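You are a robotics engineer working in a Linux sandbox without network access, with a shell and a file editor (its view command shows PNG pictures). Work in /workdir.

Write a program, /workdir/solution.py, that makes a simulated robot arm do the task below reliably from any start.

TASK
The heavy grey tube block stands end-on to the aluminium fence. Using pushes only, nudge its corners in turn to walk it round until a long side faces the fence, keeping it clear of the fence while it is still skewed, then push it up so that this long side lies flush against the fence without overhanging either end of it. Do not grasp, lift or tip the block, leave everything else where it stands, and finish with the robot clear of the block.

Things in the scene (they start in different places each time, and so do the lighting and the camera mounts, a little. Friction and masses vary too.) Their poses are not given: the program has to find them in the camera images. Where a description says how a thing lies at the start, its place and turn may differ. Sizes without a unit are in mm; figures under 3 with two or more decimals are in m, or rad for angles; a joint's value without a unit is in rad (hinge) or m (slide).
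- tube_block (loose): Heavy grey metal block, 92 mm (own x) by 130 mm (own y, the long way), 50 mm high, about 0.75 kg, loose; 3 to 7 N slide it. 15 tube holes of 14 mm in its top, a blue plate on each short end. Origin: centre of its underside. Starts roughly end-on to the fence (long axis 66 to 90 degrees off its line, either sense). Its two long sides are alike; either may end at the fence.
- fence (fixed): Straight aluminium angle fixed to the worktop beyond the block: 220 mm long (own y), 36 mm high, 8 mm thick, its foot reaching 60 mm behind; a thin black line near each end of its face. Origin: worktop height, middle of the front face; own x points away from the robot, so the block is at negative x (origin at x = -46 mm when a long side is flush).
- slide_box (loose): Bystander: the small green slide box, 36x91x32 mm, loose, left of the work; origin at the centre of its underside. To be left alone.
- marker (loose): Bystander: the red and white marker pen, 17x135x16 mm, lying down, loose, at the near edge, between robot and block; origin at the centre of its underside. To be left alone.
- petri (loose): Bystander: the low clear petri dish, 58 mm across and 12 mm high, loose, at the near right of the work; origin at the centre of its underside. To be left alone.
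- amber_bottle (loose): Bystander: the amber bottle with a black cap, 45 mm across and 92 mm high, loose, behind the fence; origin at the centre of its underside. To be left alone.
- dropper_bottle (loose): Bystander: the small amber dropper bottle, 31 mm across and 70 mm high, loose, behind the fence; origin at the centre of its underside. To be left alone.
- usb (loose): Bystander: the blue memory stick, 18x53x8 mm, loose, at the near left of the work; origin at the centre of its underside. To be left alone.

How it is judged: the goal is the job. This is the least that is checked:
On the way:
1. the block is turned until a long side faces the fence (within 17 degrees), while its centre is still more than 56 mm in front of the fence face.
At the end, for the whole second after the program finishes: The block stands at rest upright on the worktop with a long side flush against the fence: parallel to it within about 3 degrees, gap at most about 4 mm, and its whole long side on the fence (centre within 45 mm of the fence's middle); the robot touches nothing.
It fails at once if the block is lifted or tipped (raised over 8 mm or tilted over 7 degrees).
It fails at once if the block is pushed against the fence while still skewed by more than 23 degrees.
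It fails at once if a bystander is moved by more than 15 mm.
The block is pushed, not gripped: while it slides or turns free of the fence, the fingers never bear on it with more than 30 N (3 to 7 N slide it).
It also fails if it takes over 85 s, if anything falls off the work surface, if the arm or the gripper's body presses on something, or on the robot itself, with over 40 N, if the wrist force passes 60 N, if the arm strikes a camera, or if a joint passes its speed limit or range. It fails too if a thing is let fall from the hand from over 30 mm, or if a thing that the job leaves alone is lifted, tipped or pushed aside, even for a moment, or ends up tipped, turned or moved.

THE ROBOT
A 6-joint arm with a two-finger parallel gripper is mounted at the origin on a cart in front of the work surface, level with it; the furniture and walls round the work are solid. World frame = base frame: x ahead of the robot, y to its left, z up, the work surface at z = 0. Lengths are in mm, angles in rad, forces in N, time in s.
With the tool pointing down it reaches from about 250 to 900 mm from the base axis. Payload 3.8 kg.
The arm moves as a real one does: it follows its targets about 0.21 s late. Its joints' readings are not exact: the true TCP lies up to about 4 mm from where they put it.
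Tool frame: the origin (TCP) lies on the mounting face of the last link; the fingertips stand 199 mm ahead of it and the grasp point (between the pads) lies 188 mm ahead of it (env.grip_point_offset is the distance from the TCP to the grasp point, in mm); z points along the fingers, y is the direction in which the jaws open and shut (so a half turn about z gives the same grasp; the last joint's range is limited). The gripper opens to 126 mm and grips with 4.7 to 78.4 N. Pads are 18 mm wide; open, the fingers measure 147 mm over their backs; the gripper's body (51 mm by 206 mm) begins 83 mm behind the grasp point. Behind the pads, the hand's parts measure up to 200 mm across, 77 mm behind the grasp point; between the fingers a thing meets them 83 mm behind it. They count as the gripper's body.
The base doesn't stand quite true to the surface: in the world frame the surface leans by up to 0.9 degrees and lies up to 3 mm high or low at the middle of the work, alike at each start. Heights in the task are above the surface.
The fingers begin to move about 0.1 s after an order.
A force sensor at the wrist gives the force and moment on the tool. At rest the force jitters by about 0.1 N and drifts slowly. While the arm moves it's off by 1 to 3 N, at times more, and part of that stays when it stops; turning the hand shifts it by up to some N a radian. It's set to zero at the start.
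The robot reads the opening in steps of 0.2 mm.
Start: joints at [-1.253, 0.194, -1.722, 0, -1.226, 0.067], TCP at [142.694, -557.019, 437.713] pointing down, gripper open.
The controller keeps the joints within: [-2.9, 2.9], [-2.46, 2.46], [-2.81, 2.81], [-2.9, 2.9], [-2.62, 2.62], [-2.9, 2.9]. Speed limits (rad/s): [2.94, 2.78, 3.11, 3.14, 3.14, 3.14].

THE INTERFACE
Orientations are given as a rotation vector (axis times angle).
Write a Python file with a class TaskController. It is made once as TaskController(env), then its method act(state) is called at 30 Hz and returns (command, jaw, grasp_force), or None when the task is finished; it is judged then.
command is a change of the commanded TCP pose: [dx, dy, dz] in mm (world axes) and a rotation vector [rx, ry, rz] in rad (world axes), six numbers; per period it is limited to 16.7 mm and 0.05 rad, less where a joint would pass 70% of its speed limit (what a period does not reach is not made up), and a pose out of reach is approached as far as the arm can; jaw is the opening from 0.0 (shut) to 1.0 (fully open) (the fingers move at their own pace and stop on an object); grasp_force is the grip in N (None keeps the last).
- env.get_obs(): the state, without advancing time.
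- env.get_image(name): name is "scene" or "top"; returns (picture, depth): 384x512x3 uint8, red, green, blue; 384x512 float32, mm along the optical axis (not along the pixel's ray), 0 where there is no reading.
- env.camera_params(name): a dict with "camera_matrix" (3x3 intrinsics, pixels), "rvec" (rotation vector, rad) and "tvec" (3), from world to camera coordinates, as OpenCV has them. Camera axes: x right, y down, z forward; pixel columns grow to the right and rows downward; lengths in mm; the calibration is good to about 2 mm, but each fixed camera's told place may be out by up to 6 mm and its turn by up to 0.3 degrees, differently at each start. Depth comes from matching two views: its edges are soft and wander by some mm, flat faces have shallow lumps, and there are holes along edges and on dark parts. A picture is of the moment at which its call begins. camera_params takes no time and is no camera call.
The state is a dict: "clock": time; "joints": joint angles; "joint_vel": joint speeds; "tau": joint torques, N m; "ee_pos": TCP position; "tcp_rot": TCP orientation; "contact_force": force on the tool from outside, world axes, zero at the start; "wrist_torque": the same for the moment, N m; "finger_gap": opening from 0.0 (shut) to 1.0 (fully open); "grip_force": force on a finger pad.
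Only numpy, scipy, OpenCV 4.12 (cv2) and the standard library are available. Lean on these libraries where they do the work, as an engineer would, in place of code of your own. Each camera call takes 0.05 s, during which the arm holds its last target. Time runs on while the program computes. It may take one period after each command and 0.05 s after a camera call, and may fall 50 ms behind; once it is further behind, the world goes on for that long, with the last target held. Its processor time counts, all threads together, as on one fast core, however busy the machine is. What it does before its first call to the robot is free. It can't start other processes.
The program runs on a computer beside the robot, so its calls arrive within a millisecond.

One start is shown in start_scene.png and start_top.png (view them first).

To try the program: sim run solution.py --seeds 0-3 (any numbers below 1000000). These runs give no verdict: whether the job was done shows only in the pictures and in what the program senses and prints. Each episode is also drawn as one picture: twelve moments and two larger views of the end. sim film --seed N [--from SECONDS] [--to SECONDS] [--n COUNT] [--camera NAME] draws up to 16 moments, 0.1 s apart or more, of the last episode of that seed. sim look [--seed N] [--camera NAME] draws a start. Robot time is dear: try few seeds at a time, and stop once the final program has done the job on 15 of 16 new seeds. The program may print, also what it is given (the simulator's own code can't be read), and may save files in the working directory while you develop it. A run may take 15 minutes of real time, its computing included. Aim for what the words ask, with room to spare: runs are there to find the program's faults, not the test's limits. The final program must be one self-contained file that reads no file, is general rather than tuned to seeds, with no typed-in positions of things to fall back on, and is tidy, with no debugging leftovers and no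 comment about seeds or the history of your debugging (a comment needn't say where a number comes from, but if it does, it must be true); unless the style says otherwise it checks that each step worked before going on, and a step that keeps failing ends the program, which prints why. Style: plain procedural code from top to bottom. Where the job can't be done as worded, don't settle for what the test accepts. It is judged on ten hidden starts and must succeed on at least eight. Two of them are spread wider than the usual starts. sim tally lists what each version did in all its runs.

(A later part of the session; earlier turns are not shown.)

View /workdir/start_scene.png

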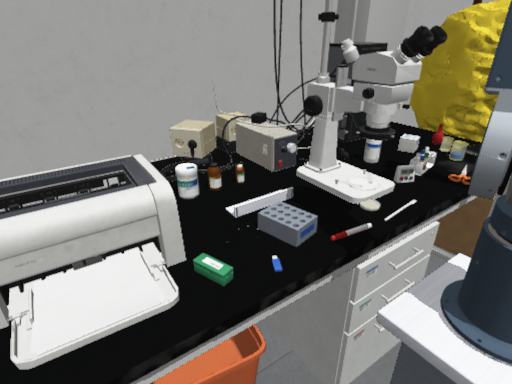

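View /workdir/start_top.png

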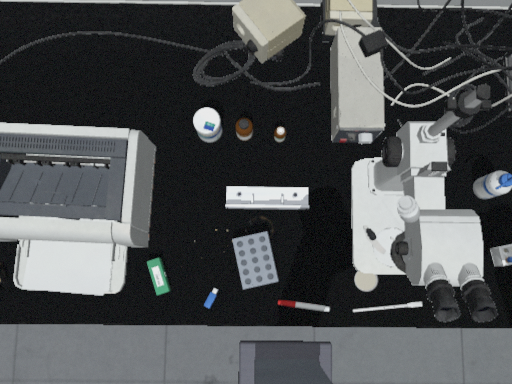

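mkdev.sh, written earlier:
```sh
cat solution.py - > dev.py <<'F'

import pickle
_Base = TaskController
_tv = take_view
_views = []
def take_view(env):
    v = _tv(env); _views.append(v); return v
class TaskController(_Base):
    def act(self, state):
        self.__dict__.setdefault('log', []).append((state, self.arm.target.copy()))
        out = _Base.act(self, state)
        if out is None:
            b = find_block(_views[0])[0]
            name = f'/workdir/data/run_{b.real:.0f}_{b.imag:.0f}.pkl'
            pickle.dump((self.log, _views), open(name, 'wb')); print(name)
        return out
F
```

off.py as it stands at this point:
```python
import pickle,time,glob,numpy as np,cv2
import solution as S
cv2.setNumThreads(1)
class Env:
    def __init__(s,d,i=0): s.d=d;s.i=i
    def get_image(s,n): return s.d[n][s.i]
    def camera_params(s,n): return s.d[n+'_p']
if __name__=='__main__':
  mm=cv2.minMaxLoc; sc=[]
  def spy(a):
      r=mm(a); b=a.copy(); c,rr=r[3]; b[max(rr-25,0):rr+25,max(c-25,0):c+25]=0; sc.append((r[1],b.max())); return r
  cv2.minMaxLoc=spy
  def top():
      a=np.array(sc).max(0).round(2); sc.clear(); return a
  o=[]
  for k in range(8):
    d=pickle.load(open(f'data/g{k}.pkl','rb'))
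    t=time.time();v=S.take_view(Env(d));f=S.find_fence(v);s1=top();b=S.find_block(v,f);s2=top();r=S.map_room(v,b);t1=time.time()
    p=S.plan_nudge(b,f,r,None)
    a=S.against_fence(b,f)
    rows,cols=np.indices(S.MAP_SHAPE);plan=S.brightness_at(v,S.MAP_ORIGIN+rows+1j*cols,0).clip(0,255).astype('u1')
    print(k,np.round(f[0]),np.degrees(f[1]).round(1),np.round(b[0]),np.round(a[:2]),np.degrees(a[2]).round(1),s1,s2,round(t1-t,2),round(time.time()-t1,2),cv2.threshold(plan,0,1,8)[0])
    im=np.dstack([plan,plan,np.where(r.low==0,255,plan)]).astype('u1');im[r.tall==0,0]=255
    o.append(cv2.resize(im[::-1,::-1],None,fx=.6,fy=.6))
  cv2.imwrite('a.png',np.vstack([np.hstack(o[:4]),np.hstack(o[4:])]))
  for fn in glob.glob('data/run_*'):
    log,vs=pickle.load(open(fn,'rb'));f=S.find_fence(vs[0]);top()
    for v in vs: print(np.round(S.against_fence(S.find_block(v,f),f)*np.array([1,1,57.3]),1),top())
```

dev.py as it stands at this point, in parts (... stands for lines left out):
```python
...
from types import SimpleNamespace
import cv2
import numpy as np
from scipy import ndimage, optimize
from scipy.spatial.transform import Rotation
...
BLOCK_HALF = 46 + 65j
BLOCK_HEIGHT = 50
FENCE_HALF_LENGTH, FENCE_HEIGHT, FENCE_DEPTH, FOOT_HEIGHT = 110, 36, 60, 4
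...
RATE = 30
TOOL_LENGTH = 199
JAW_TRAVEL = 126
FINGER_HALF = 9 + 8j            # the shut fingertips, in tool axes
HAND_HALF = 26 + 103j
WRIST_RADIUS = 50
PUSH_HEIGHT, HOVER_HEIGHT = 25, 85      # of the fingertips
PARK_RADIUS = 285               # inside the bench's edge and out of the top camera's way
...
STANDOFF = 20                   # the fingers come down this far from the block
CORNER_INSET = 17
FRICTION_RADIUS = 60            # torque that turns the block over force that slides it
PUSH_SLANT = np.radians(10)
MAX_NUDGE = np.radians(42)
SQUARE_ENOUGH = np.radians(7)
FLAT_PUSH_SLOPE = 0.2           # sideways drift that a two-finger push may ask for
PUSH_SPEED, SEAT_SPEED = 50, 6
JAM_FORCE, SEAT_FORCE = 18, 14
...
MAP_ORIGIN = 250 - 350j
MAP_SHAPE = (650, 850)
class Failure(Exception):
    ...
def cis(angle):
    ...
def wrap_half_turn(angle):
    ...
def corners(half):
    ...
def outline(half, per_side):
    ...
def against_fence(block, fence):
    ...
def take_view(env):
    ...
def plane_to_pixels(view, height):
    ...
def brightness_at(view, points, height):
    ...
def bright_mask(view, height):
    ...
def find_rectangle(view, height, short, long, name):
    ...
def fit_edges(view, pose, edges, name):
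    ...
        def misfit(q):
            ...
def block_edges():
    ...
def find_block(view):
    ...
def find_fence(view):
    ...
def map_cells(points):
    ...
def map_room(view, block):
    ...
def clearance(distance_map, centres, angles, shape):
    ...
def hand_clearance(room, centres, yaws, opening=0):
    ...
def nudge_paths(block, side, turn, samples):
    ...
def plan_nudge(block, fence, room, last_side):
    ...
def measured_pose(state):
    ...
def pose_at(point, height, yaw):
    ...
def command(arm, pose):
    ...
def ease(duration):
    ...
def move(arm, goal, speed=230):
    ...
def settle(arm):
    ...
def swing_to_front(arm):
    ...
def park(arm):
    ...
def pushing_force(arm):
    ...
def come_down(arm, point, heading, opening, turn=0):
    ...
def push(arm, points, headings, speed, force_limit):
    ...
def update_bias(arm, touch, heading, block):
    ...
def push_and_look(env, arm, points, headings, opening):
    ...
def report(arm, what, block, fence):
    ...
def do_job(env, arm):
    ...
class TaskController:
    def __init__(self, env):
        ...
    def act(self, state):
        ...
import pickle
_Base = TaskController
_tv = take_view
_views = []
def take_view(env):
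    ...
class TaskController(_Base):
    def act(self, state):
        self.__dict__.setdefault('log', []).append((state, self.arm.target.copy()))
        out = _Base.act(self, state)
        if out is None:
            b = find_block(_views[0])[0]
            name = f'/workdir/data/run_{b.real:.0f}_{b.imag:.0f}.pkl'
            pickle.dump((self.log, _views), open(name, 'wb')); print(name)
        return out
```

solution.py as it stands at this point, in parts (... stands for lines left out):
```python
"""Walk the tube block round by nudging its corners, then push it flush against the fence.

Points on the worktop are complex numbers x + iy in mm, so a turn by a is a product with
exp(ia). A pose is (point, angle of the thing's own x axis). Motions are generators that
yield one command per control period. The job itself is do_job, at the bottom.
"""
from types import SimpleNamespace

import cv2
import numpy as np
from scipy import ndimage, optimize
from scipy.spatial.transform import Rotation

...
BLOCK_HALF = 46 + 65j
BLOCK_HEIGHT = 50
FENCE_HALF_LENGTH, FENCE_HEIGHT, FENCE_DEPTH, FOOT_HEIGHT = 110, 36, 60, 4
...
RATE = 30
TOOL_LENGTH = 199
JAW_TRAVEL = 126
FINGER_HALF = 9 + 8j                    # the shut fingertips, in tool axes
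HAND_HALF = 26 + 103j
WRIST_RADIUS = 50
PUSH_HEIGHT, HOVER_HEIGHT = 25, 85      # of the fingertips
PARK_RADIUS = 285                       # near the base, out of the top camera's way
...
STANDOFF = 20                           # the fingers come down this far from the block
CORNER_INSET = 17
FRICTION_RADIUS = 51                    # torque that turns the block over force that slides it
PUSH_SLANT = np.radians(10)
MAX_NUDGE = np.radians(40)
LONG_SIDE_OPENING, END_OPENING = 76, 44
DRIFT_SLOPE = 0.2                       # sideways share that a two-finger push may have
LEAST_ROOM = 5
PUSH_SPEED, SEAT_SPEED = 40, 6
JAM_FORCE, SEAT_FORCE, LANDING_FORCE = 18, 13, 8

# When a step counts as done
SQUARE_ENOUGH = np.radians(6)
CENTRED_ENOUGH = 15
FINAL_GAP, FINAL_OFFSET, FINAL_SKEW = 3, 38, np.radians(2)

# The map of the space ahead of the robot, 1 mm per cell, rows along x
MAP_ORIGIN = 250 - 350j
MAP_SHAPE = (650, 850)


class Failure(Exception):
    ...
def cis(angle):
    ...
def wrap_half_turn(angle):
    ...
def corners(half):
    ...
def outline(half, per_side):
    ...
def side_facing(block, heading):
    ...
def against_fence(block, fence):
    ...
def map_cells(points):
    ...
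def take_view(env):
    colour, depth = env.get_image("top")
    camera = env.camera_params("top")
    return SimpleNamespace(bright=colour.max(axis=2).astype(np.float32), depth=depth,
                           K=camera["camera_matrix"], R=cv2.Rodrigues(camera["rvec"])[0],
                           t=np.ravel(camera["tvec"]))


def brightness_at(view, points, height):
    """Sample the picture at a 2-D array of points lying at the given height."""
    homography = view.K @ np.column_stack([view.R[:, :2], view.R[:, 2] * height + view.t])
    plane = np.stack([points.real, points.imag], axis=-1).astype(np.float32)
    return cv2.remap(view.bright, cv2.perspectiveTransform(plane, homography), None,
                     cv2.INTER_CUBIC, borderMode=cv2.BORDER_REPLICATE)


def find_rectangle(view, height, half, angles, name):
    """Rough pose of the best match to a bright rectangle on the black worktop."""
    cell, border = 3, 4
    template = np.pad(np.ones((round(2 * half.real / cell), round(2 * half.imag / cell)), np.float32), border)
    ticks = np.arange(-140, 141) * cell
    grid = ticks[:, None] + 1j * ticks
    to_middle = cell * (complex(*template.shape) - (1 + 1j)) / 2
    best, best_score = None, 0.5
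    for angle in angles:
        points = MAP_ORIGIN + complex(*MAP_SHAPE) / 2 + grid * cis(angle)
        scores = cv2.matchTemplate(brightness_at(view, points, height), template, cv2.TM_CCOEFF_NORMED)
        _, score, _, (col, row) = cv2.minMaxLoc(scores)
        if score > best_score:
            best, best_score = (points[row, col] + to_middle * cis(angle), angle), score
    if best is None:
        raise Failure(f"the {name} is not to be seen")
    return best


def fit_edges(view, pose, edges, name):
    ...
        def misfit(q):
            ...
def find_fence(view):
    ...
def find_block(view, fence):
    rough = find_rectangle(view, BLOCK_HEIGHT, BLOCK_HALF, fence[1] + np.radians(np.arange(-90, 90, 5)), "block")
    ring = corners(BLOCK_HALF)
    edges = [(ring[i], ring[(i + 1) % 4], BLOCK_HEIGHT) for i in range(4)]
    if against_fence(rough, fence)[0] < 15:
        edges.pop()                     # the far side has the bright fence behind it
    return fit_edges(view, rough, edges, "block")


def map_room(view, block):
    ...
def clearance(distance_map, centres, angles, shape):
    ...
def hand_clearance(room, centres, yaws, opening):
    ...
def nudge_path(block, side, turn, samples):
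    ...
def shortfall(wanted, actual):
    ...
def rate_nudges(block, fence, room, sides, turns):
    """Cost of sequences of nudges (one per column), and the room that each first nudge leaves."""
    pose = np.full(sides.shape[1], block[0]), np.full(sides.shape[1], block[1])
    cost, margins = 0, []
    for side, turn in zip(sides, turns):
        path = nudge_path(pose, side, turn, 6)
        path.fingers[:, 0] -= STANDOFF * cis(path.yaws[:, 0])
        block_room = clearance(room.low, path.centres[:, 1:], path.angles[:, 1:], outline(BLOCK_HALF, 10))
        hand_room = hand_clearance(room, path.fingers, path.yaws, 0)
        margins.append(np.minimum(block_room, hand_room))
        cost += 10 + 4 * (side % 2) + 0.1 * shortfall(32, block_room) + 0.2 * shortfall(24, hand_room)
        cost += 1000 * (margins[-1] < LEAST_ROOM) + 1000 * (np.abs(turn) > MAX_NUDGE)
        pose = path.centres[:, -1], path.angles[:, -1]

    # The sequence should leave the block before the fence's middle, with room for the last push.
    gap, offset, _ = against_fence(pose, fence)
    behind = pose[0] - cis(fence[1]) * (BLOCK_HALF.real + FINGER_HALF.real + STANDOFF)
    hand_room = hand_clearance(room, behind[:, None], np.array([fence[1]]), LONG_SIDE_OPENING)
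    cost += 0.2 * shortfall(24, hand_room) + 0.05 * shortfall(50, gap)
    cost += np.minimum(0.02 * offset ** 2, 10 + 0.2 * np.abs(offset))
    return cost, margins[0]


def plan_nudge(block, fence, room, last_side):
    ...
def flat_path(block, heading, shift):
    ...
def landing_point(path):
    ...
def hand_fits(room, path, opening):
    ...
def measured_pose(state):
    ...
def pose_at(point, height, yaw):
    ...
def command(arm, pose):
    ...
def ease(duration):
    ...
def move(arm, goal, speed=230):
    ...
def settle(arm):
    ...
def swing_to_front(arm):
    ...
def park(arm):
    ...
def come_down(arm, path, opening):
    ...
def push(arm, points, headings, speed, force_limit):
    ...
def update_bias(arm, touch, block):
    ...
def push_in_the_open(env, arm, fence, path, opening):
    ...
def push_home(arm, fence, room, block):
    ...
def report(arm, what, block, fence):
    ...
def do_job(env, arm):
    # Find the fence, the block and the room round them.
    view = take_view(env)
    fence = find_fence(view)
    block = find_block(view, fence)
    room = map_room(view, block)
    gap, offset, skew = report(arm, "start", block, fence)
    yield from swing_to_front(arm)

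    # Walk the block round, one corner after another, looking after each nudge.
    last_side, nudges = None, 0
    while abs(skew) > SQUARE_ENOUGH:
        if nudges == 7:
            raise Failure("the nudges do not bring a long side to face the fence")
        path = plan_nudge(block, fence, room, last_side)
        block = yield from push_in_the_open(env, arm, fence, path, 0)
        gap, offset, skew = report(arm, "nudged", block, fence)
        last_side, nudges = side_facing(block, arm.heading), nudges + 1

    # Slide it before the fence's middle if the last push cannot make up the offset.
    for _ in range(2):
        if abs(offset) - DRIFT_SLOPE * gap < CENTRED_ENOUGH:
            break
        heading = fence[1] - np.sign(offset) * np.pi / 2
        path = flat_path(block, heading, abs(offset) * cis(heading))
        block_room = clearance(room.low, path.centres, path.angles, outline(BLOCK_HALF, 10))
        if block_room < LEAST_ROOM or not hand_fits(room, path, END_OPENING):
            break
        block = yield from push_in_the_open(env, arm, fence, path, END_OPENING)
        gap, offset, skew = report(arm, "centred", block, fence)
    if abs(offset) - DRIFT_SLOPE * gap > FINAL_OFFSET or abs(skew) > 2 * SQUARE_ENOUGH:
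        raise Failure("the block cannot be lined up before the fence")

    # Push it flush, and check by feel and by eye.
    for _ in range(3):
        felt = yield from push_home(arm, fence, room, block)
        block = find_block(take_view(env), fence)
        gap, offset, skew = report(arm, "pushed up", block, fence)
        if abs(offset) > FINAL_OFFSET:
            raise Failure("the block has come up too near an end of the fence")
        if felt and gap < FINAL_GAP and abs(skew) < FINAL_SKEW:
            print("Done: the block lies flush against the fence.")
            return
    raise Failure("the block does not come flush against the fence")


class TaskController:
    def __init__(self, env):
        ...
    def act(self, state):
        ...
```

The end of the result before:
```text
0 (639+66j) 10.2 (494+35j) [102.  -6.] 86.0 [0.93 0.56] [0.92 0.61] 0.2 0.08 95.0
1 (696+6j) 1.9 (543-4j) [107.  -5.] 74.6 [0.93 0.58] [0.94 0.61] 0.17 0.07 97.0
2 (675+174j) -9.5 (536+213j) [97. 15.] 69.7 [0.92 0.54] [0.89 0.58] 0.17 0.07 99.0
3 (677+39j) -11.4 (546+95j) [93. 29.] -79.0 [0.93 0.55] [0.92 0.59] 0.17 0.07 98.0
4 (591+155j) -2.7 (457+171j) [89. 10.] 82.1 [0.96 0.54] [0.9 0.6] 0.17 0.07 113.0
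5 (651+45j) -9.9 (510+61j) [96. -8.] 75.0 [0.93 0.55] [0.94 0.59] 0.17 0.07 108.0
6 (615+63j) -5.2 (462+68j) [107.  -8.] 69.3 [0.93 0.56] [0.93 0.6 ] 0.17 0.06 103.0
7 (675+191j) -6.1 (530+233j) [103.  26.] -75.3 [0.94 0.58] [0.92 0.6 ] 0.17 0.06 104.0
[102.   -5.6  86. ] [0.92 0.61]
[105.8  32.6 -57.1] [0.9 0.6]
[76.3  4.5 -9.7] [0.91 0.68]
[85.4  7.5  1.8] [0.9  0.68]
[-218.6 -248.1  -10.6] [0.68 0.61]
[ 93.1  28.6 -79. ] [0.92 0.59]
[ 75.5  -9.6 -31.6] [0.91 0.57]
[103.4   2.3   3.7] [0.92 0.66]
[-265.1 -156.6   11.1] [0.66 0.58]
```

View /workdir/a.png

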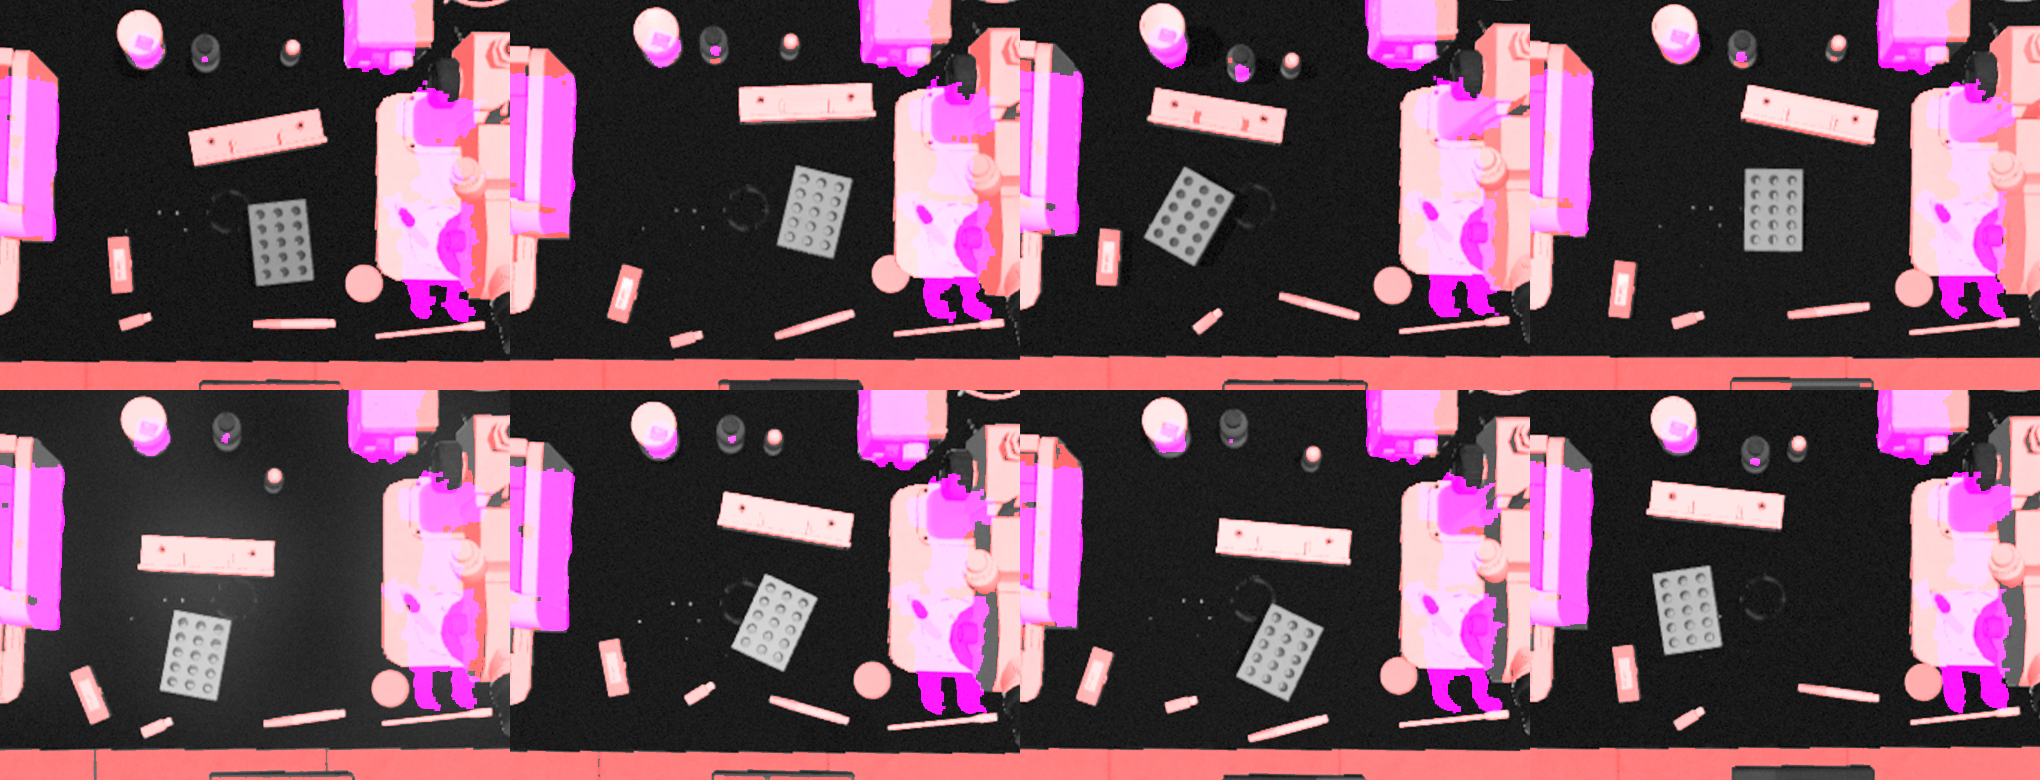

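```bash
cd /workdir; python3 - <<'E'
s=open('solution.py').read()
s=s.replace('''def brightness_at(view, points, height):
    """Sample the picture at a 2-D array of points lying at the given height."""
    homography = view.K @ np.column_stack([view.R[:, :2], view.R[:, 2] * height + view.t])
    plane = np.stack([points.real, points.imag], axis=-1).astype(np.float32)
    return cv2.remap(view.bright, cv2.perspectiveTransform(plane, homography), None,
                     cv2.INTER_CUBIC, borderMode=cv2.BORDER_REPLICATE)
''','''def to_pixels(view, points, height):
    """Project a 2-D array of points lying at the given height."""
    homography = view.K @ np.column_stack([view.R[:, :2], view.R[:, 2] * height + view.t])
    plane = np.stack([points.real, points.imag], axis=-1).astype(np.float32)
    return cv2.perspectiveTransform(plane, homography)


def brightness_at(view, points, height):
    return cv2.remap(view.bright, to_pixels(view, points, height), None, cv2.INTER_CUBIC,
                     borderMode=cv2.BORDER_REPLICATE)
''')
s=s.replace("best, best_score = None, 0.5","best, best_score = None, 0.7")
s=s.replace('''    rough = find_rectangle(view, BLOCK_HEIGHT, BLOCK_HALF, fence[1] + np.radians(np.arange(-90, 90, 5)), "block")
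''','''    # The fence is painted out for the search, as it merges with the block once they touch.
    cover = fence[0] + cis(fence[1]) * (FENCE_DEPTH / 2 + corners(FENCE_DEPTH / 2 + 1j * FENCE_HALF_LENGTH))
    unfenced = copy.deepcopy(view)
    cv2.fillConvexPoly(unfenced.bright, to_pixels(view, cover[None], BLOCK_HEIGHT).round().astype(np.int32),
                       float(np.percentile(view.bright, 25)))
    rough = find_rectangle(unfenced, BLOCK_HEIGHT, BLOCK_HALF,
                           fence[1] + np.radians(np.arange(-90, 90, 5)), "block")
''')
s=s.replace("from types import","import copy\nfrom types import")
open('solution.py','w').write(s)
E
python3 off.py
cat > mc.py <<'E'
import pickle,numpy as np,cv2,sys
from multiprocessing import Pool
import solution as S
from off import Env
from types import SimpleNamespace as N
BG=[]
def poly(m,p,val): cv2.fillConvexPoly(m,np.column_stack(S.map_cells(p)[::-1]).astype('i4'),val)
for k in range(8):
    d=pickle.load(open(f'data/g{k}.pkl','rb'));v=S.take_view(Env(d));f=S.find_fence(v);b=S.find_block(v,f);r=S.map_room(v,b)
    m=(r.low==0).astype('u1');poly(m,f[0]+S.cis(f[1])*(32+S.corners(42+122j)),0);BG.append((m,r.tall))
def one(i):
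    g=np.random.default_rng(i);m,tall=BG[i%8];m=m.copy()
    while 1:
        f=(complex(g.uniform(570,715),g.uniform(-15,215)),np.radians(g.uniform(-17,17)))
        b=(f[0]+S.cis(f[1])*complex(-g.uniform(115,175),g.uniform(-60,60)),f[1]+np.radians(g.uniform(58,122)))
        d=cv2.distanceTransform(1-m,2,5)
        if S.clearance(d,np.array([b[0]]),np.array([b[1]]),S.outline(S.BLOCK_HALF,20))>12 and d[S.map_cells(b[0])]>50 and S.clearance(d,np.array([f[0]]),np.array([f[1]]),S.outline(2+110j,20))>3: break
    poly(m,f[0]+S.cis(f[1])*(30+S.corners(30+110j)),1)
    room=N(low=cv2.distanceTransform(1-m,2,5),tall=tall);last=None;n=0;mb=mh=99;ex=''
    while abs(S.against_fence(b,f)[2])>S.SQUARE_ENOUGH:
        if n==7: return i,'many'
        try:p=S.plan_nudge(b,f,room,last)
        except S.Failure: return i,'noroom',n
        mb=min(mb,S.clearance(room.low,p.centres[3:],p.angles[3:],S.outline(S.BLOCK_HALF,30)))
        mh=min(mh,S.hand_clearance(room,np.append(S.landing_point(p),p.fingers[1:]),p.yaws,0))
        b=(p.centres[-1]+complex(*g.normal(0,2.5,2)),p.angles[-1]+np.radians(g.normal(0,2.5)));n+=1;last=S.side_facing(b,p.yaws[-1])
    gap,off,_=S.against_fence(b,f)
    if abs(off)-.2*gap>15:
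        h=f[1]-np.sign(off)*np.pi/2;p=S.flat_path(b,h,abs(off)*S.cis(h))
        if S.hand_fits(room,p,44): b=(p.centres[-1],f[1]);ex='C'
        else: ex='c'
    gap,off,_=S.against_fence(b,f)
    p=S.flat_path(b,f[1],(gap-10+1j*np.clip(-off,-.2*gap,.2*gap))*S.cis(f[1]))
    if not S.hand_fits(room,p,76): return i,'nofinal'
    return i,'ok'+ex,n,mb,mh,gap,max(abs(off)-.2*gap,0)
if __name__=='__main__':
    R=Pool(4).map(one,range(600))
    from collections import Counter
    print(Counter(r[1] for r in R),[r for r in R if r[1][:2]!='ok'])
    A=np.array([r[2:] for r in R if r[1][:2]=='ok']);print(np.percentile(A,[0,1,5,50,95,100],axis=0).round(),Counter(A[:,0]))
E
OMP_NUM_THREADS=1 timeout 900 python3 mc.py
```

```text
0 (639+66j) 10.2 (494+35j) [102.  -6.] 86.0 [0.93 0.56] [0.92 0.61] 0.19 0.07 95.0
1 (696+6j) 1.9 (543-4j) [107.  -5.] 74.6 [0.93 0.58] [0.94 0.61] 0.17 0.06 97.0
2 (675+174j) -9.5 (536+213j) [97. 15.] 69.7 [0.92 0.54] [0.89 0.58] 0.17 0.07 99.0
3 (677+39j) -11.4 (546+95j) [93. 29.] -79.0 [0.93 0.55] [0.92 0.59] 0.17 0.07 98.0
4 (591+155j) -2.7 (457+171j) [89. 10.] 82.1 [0.96 0.54] [0.9 0.6] 0.17 0.07 113.0
5 (651+45j) -9.9 (510+61j) [96. -8.] 75.0 [0.93 0.55] [0.94 0.59] 0.17 0.07 108.0
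6 (615+63j) -5.2 (462+68j) [107.  -8.] 69.3 [0.93 0.56] [0.93 0.6 ] 0.17 0.07 103.0
7 (675+191j) -6.1 (530+233j) [103.  26.] -75.3 [0.94 0.58] [0.92 0.6 ] 0.16 0.06 104.0
[102.   -5.6  86. ] [0.92 0.61]
[105.8  32.6 -57.1] [0.9 0.6]
[76.3  4.5 -9.7] [0.91 0.68]
[85.4  7.5  1.8] [0.9  0.68]
[ 1. -1.  0.] [0.88 0.68]
[ 93.1  28.6 -79. ] [0.92 0.59]
[ 75.5  -9.6 -31.6] [0.91 0.57]
[103.4   2.3   3.7] [0.92 0.66]
[ 0.8 -4.1  0. ] [0.9  0.66]
Counter({'ok': 564, 'okC': 17, 'noroom': 8, 'okc': 7, 'nofinal': 3, 'many': 1}) [(92, 'noroom', 3), (103, 'nofinal'), (215, 'noroom', 3), (317, 'noroom', 1), (450, 'noroom', 3), (451, 'noroom', 2), (486, 'many'), (530, 'nofinal'), (539, 'noroom', 3), (570, 'noroom', 1), (573, 'nofinal'), (591, 'noroom', 3)]
[[  2.   7.   6.  36.   0.]
 [  2.  14.   8.  41.   0.]
 [  2.  20.  14.  49.   0.]
 [  3.  42.  31.  87.   0.]
 [  4.  71.  60. 124.   5.]
 [  5.  88.  92. 156.  63.]] Counter({np.float64(2.0): 277, np.float64(3.0): 262, np.float64(4.0): 44, np.float64(5.0): 5})
```

```bash
cd /workdir; cat > mc2.py <<'E'
from mc import *
orig=S.plan_nudge
o=[]
for i in (92,103,215,317,450,451,486,530,539,570,573,591):
    tr=[]
    def spy(b,f,room,last):
        tr.append([b,f,room,None]); p=orig(b,f,room,last); tr[-1][3]=p; return p
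    S.plan_nudge=spy; r=one(i); b,f,room,_=tr[0]; print(r,np.round(b[0]),np.round(f[0]),np.degrees(f[1]).round(),np.round(S.against_fence(b,f)*np.array([1,1,57.3])))
    im=np.full(S.MAP_SHAPE+(3,),255,'u1');im[room.low==0]=150;im[room.tall==0]=0
    for k,(b,_,_,p) in enumerate(tr):
        cv2.polylines(im,[np.column_stack(S.map_cells(b[0]+S.cis(b[1])*S.corners(S.BLOCK_HALF))[::-1]).astype('i4')],True,(255,0,0) if k else (0,200,0),2)
        if p: cv2.polylines(im,[np.column_stack(S.map_cells(p.fingers)[::-1]).astype('i4')],False,(0,0,255),3)
    o.append(cv2.resize(im[::-1,::-1],None,fx=.55,fy=.55))
cv2.imwrite('a.png',np.vstack([np.hstack(o[k:k+4]) for k in (0,4,8)]))
E
python3 mc2.py
```

View /workdir/a.png

```text
(92, 'noroom', 3) (518-41j) (657+2j) -5.0 [ 89. -55. -67.]
(103, 'nofinal') (460+110j) (615+37j) -11.0 [121.  43.  65.]
(215, 'noroom', 3) (542-50j) (702-4j) 17.0 [120.   3.  63.]
(317, 'noroom', 1) (561-54j) (705+33j) 16.0 [118. -42.  78.]
(450, 'noroom', 3) (523-41j) (641-5j) 13.0 [ 77.  -8. -85.]
(451, 'noroom', 2) (564-42j) (683+36j) 13.0 [ 88. -48.  59.]
(486, 'many') (540+287j) (686+213j) -16.0 [115.  30. -59.]
(530, 'nofinal') (520-34j) (661+17j) 14.0 [103. -16. -60.]
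(539, 'noroom', 3) (580-43j) (710+12j) 14.0 [ 93. -22.  67.]
(570, 'noroom', 1) (549-53j) (675-11j) -4.0 [ 76. -51. -74.]
(573, 'nofinal') (487+136j) (593+205j) 11.0 [ 72. -49.  66.]
(591, 'noroom', 3) (593-63j) (692+21j) 15.0 [ 71. -56.  84.]
```

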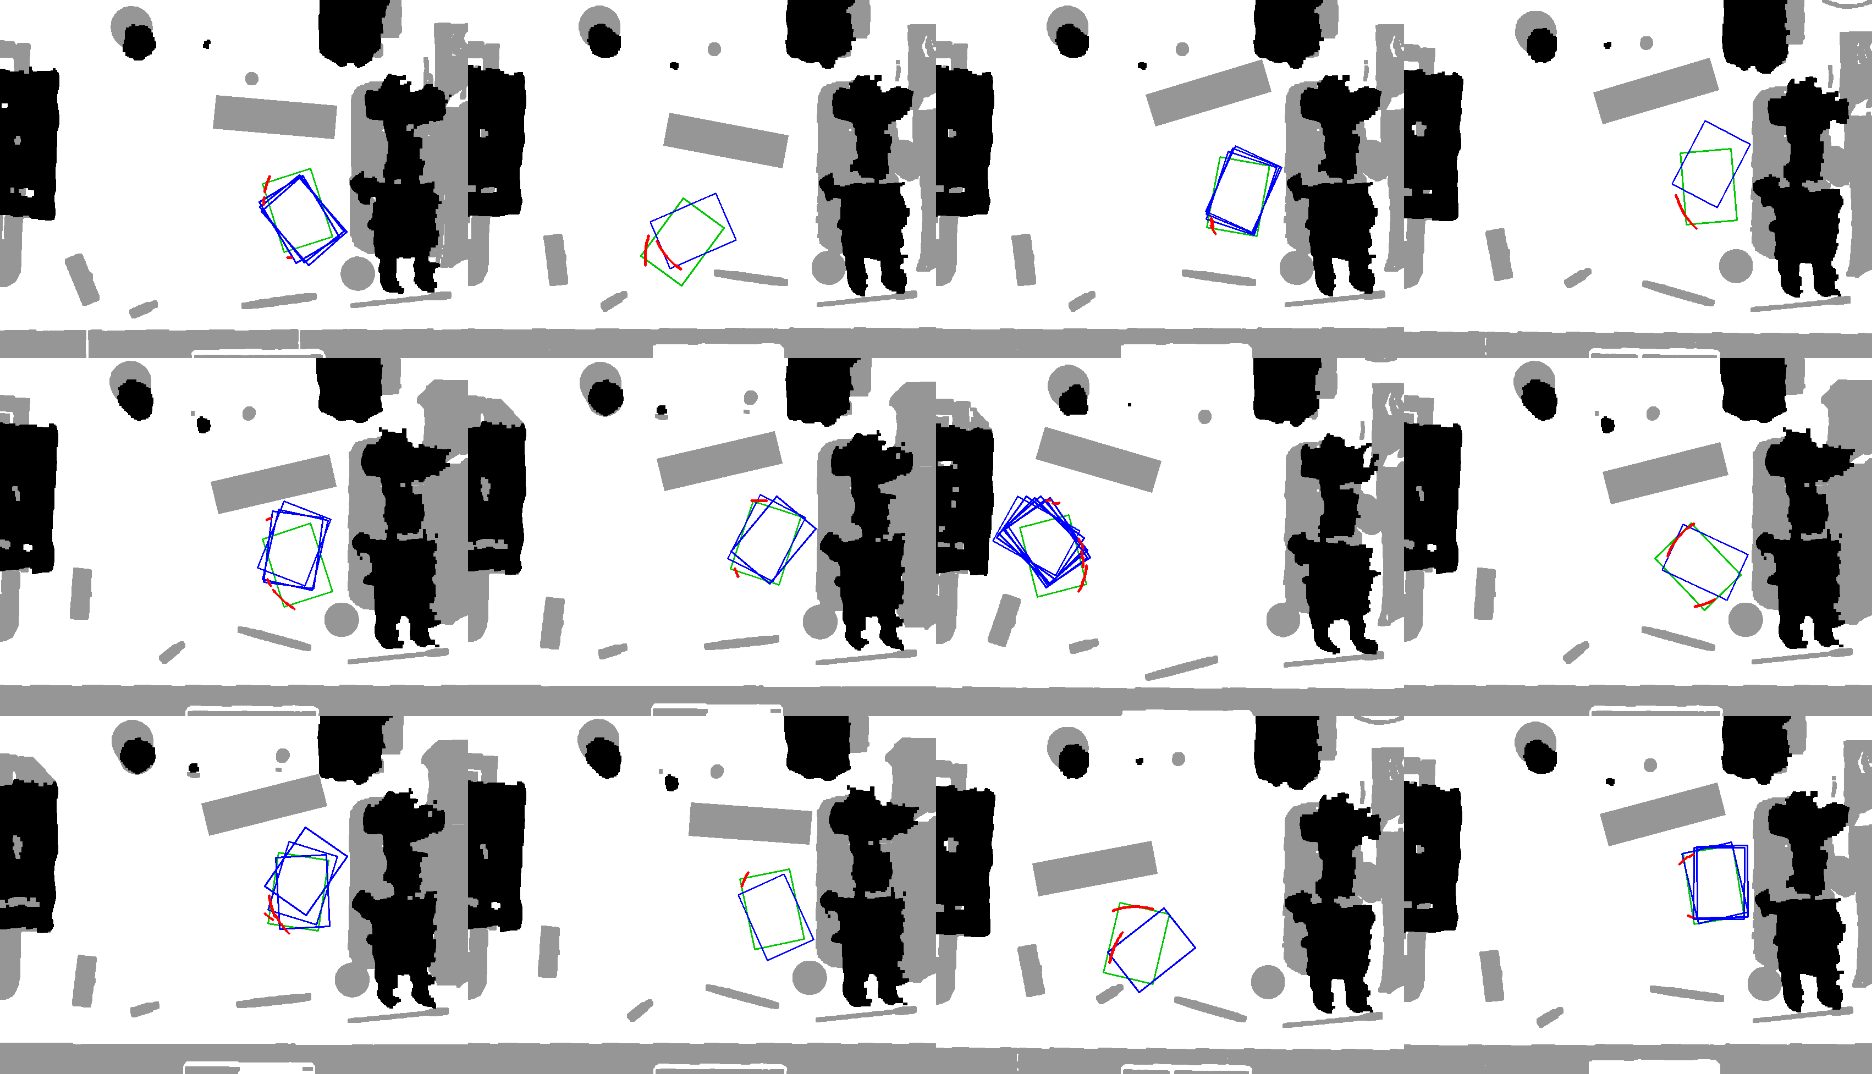

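```bash
cd /workdir; python3 - <<'E'
s=open('solution.py').read()
s=s.replace("cost += 0.2 * shortfall(24, hand_room) + 0.05 * shortfall(50, gap)","cost += 0.5 * shortfall(24, hand_room) + 500 * (hand_room < 2 * LEAST_ROOM) + 0.05 * shortfall(50, gap)")
open('solution.py','w').write(s)
E
OMP_NUM_THREADS=1 python3 mc.py
sed -i 's/b = find_block(_views\[0\])\[0\]/b = find_block(_views[0], find_fence(_views[0]))[0]/' mkdev.sh; sh mkdev.sh; sim run dev.py --seeds 2-5
sed -e 's/^CENTRED_ENOUGH = 15/CENTRED_ENOUGH = -99/; s/^FINAL_GAP, FINAL_OFFSET, FINAL_SKEW = 3,/FINAL_GAP, FINAL_OFFSET, FINAL_SKEW = -9,/; s/abs(offset) \* cis(heading))/(abs(offset) + 20) * cis(heading))/' dev.py > dev2.py; sim run dev2.py --seeds 6
```

```text
Counter({'ok': 563, 'okC': 20, 'noroom': 8, 'okc': 6, 'nofinal': 2, 'many': 1}) [(92, 'noroom', 3), (103, 'nofinal'), (215, 'noroom', 3), (317, 'noroom', 1), (450, 'noroom', 4), (451, 'noroom', 3), (486, 'noroom', 6), (539, 'many'), (570, 'noroom', 1), (573, 'nofinal'), (591, 'noroom', 3)]
[[  2.   7.   6.  27.   0.]
 [  2.  14.   8.  39.   0.]
 [  2.  20.  14.  48.   0.]
 [  3.  42.  31.  87.   0.]
 [  4.  71.  60. 124.   5.]
 [  5.  88.  92. 156.  63.]] Counter({np.float64(2.0): 274, np.float64(3.0): 266, np.float64(4.0): 45, np.float64(5.0): 4})
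seed 2: ran (31.37 s, 0.71 s of it while the program computed)
  peaks (forces smoothed over 0.04 s; joint_speed as a share of its limit): {'wrist_N': 18.56, 'joint_speed': 0.46}
  printed:
      0.0 s  start: gap 97.3 mm, offset 15.4 mm, skew 69.6 deg
     11.9 s  nudged: gap 110.3 mm, offset -6.0 mm, skew 32.8 deg
     19.5 s  nudged: gap 84.4 mm, offset 1.4 mm, skew 0.1 deg
     29.7 s  pushed up: gap 1.2 mm, offset -0.4 mm, skew 0.2 deg
    Done: the block lies flush against the fence.
    /workdir/data/run_536_213.pkl
seed 3: ran (31.27 s, 0.71 s of it while the program computed)
  peaks (forces smoothed over 0.04 s; joint_speed as a share of its limit): {'wrist_N': 19.4, 'joint_speed': 0.46}
  printed:
      0.0 s  start: gap 107.4 mm, offset -4.5 mm, skew 74.5 deg
     11.5 s  nudged: gap 121.9 mm, offset -33.6 mm, skew 38.5 deg
     19.2 s  nudged: gap 92.1 mm, offset -16.4 mm, skew 0.1 deg
     29.6 s  pushed up: gap 0.9 mm, offset 0.0 mm, skew 0.1 deg
    Done: the block lies flush against the fence.
    /workdir/data/run_543_-4.pkl
seed 4: ran (31.76 s, 0.76 s of it while the program computed)
  peaks (forces smoothed over 0.04 s; joint_speed as a share of its limit): {'wrist_N': 19.4, 'joint_speed': 0.46}
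  printed:
      0.0 s  start: gap 95.8 mm, offset -8.4 mm, skew 75.2 deg
     10.9 s  nudged: gap 84.6 mm, offset 14.3 mm, skew 35.7 deg
     19.3 s  nudged: gap 113.0 mm, offset 0.2 mm, skew -0.1 deg
     30.1 s  pushed up: gap 0.4 mm, offset -1.6 mm, skew -0.1 deg
    Done: the block lies flush against the fence.
    /workdir/data/run_510_61.pkl
seed 5: ran (30.64 s, 0.74 s of it while the program computed)
  peaks (forces smoothed over 0.04 s; joint_speed as a share of its limit): {'wrist_N': 19.7, 'joint_speed': 0.46}
  printed:
      0.0 s  start: gap 106.9 mm, offset -8.3 mm, skew 69.3 deg
     10.8 s  nudged: gap 91.0 mm, offset 16.1 mm, skew 30.4 deg
     18.6 s  nudged: gap 113.9 mm, offset 5.8 mm, skew -0.2 deg
     29.0 s  pushed up: gap 0.4 mm, offset -1.7 mm, skew 0.1 deg
    Done: the block lies flush against the fence.
    /workdir/data/run_461_68.pkl
seed 2 drawn, picture: /workdir/pics/film_15_2.png
seed 3 drawn, picture: /workdir/pics/film_15_3.png
seed 4 drawn, picture: /workdir/pics/film_15_4.png
seed 5 drawn, picture: /workdir/pics/film_15_5.png
4 run
seed 6: ran (67.44 s, 1.29 s of it while the program computed)
  peaks (forces smoothed over 0.04 s; joint_speed as a share of its limit): {'wrist_N': 19.24, 'joint_speed': 0.56}
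  printed:
      0.0 s  start: gap 89.3 mm, offset 9.6 mm, skew 82.2 deg
     10.9 s  nudged: gap 90.4 mm, offset -15.5 mm, skew -69.2 deg
     19.1 s  nudged: gap 107.5 mm, offset 11.1 mm, skew -30.2 deg
     25.9 s  nudged: gap 84.8 mm, offset 1.2 mm, skew -0.2 deg
     32.9 s  centred: gap 84.1 mm, offset -20.3 mm, skew 0.1 deg
     39.6 s  centred: gap 83.0 mm, offset 20.2 mm, skew 0.2 deg
     50.2 s  pushed up: gap 1.2 mm, offset 5.2 mm, skew 0.1 deg
     58.0 s  pushed up: gap 1.3 mm, offset 5.2 mm, skew 0.0 deg
     65.8 s  pushed up: gap 1.3 mm, offset 5.1 mm, skew 0.1 deg
    Stopped: the block does not come flush against the fence.
    /workdir/data/run_457_171.pkl
seed 6 drawn, picture: /workdir/pics/film_16_6.png
1 run
```

```bash
cd /workdir; cat > df.py <<'E'
import pickle,glob,numpy as np,cv2
o=[]
for fn in sorted(glob.glob('data/run_*'))[:8]:
    log,vs=pickle.load(open(fn,'rb'));a,b=vs[0].bright,vs[-1].bright
    o.append(cv2.resize(np.dstack([a,b,b]).astype('u1')[100:340,130:400],None,fx=1.8,fy=1.8))
o+= [o[0]*0]*(8-len(o))
cv2.imwrite('a.png',np.vstack([np.hstack(o[:4]),np.hstack(o[4:])]))
E
python3 df.py; sim film --seed 3 --from 6 --to 10 --n 9 --camera scene
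```

View /workdir/a.png

```text
picture: /workdir/pics/part_0_3.png
```

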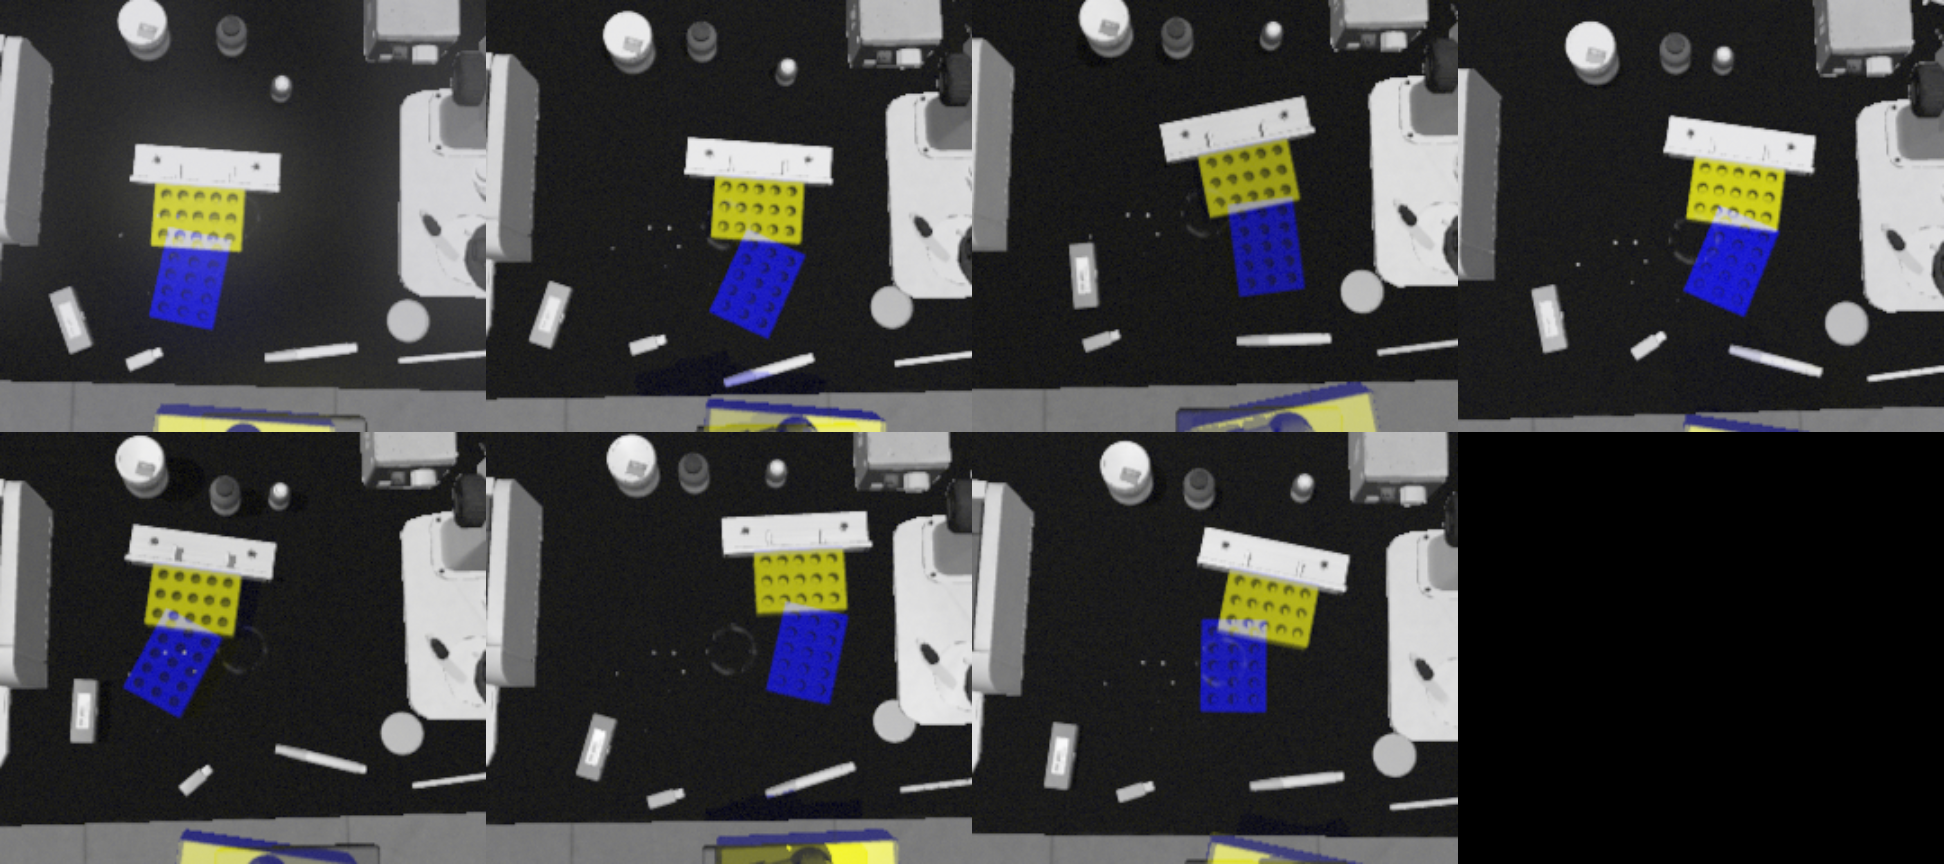

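View /workdir/pics/part_0_3.png

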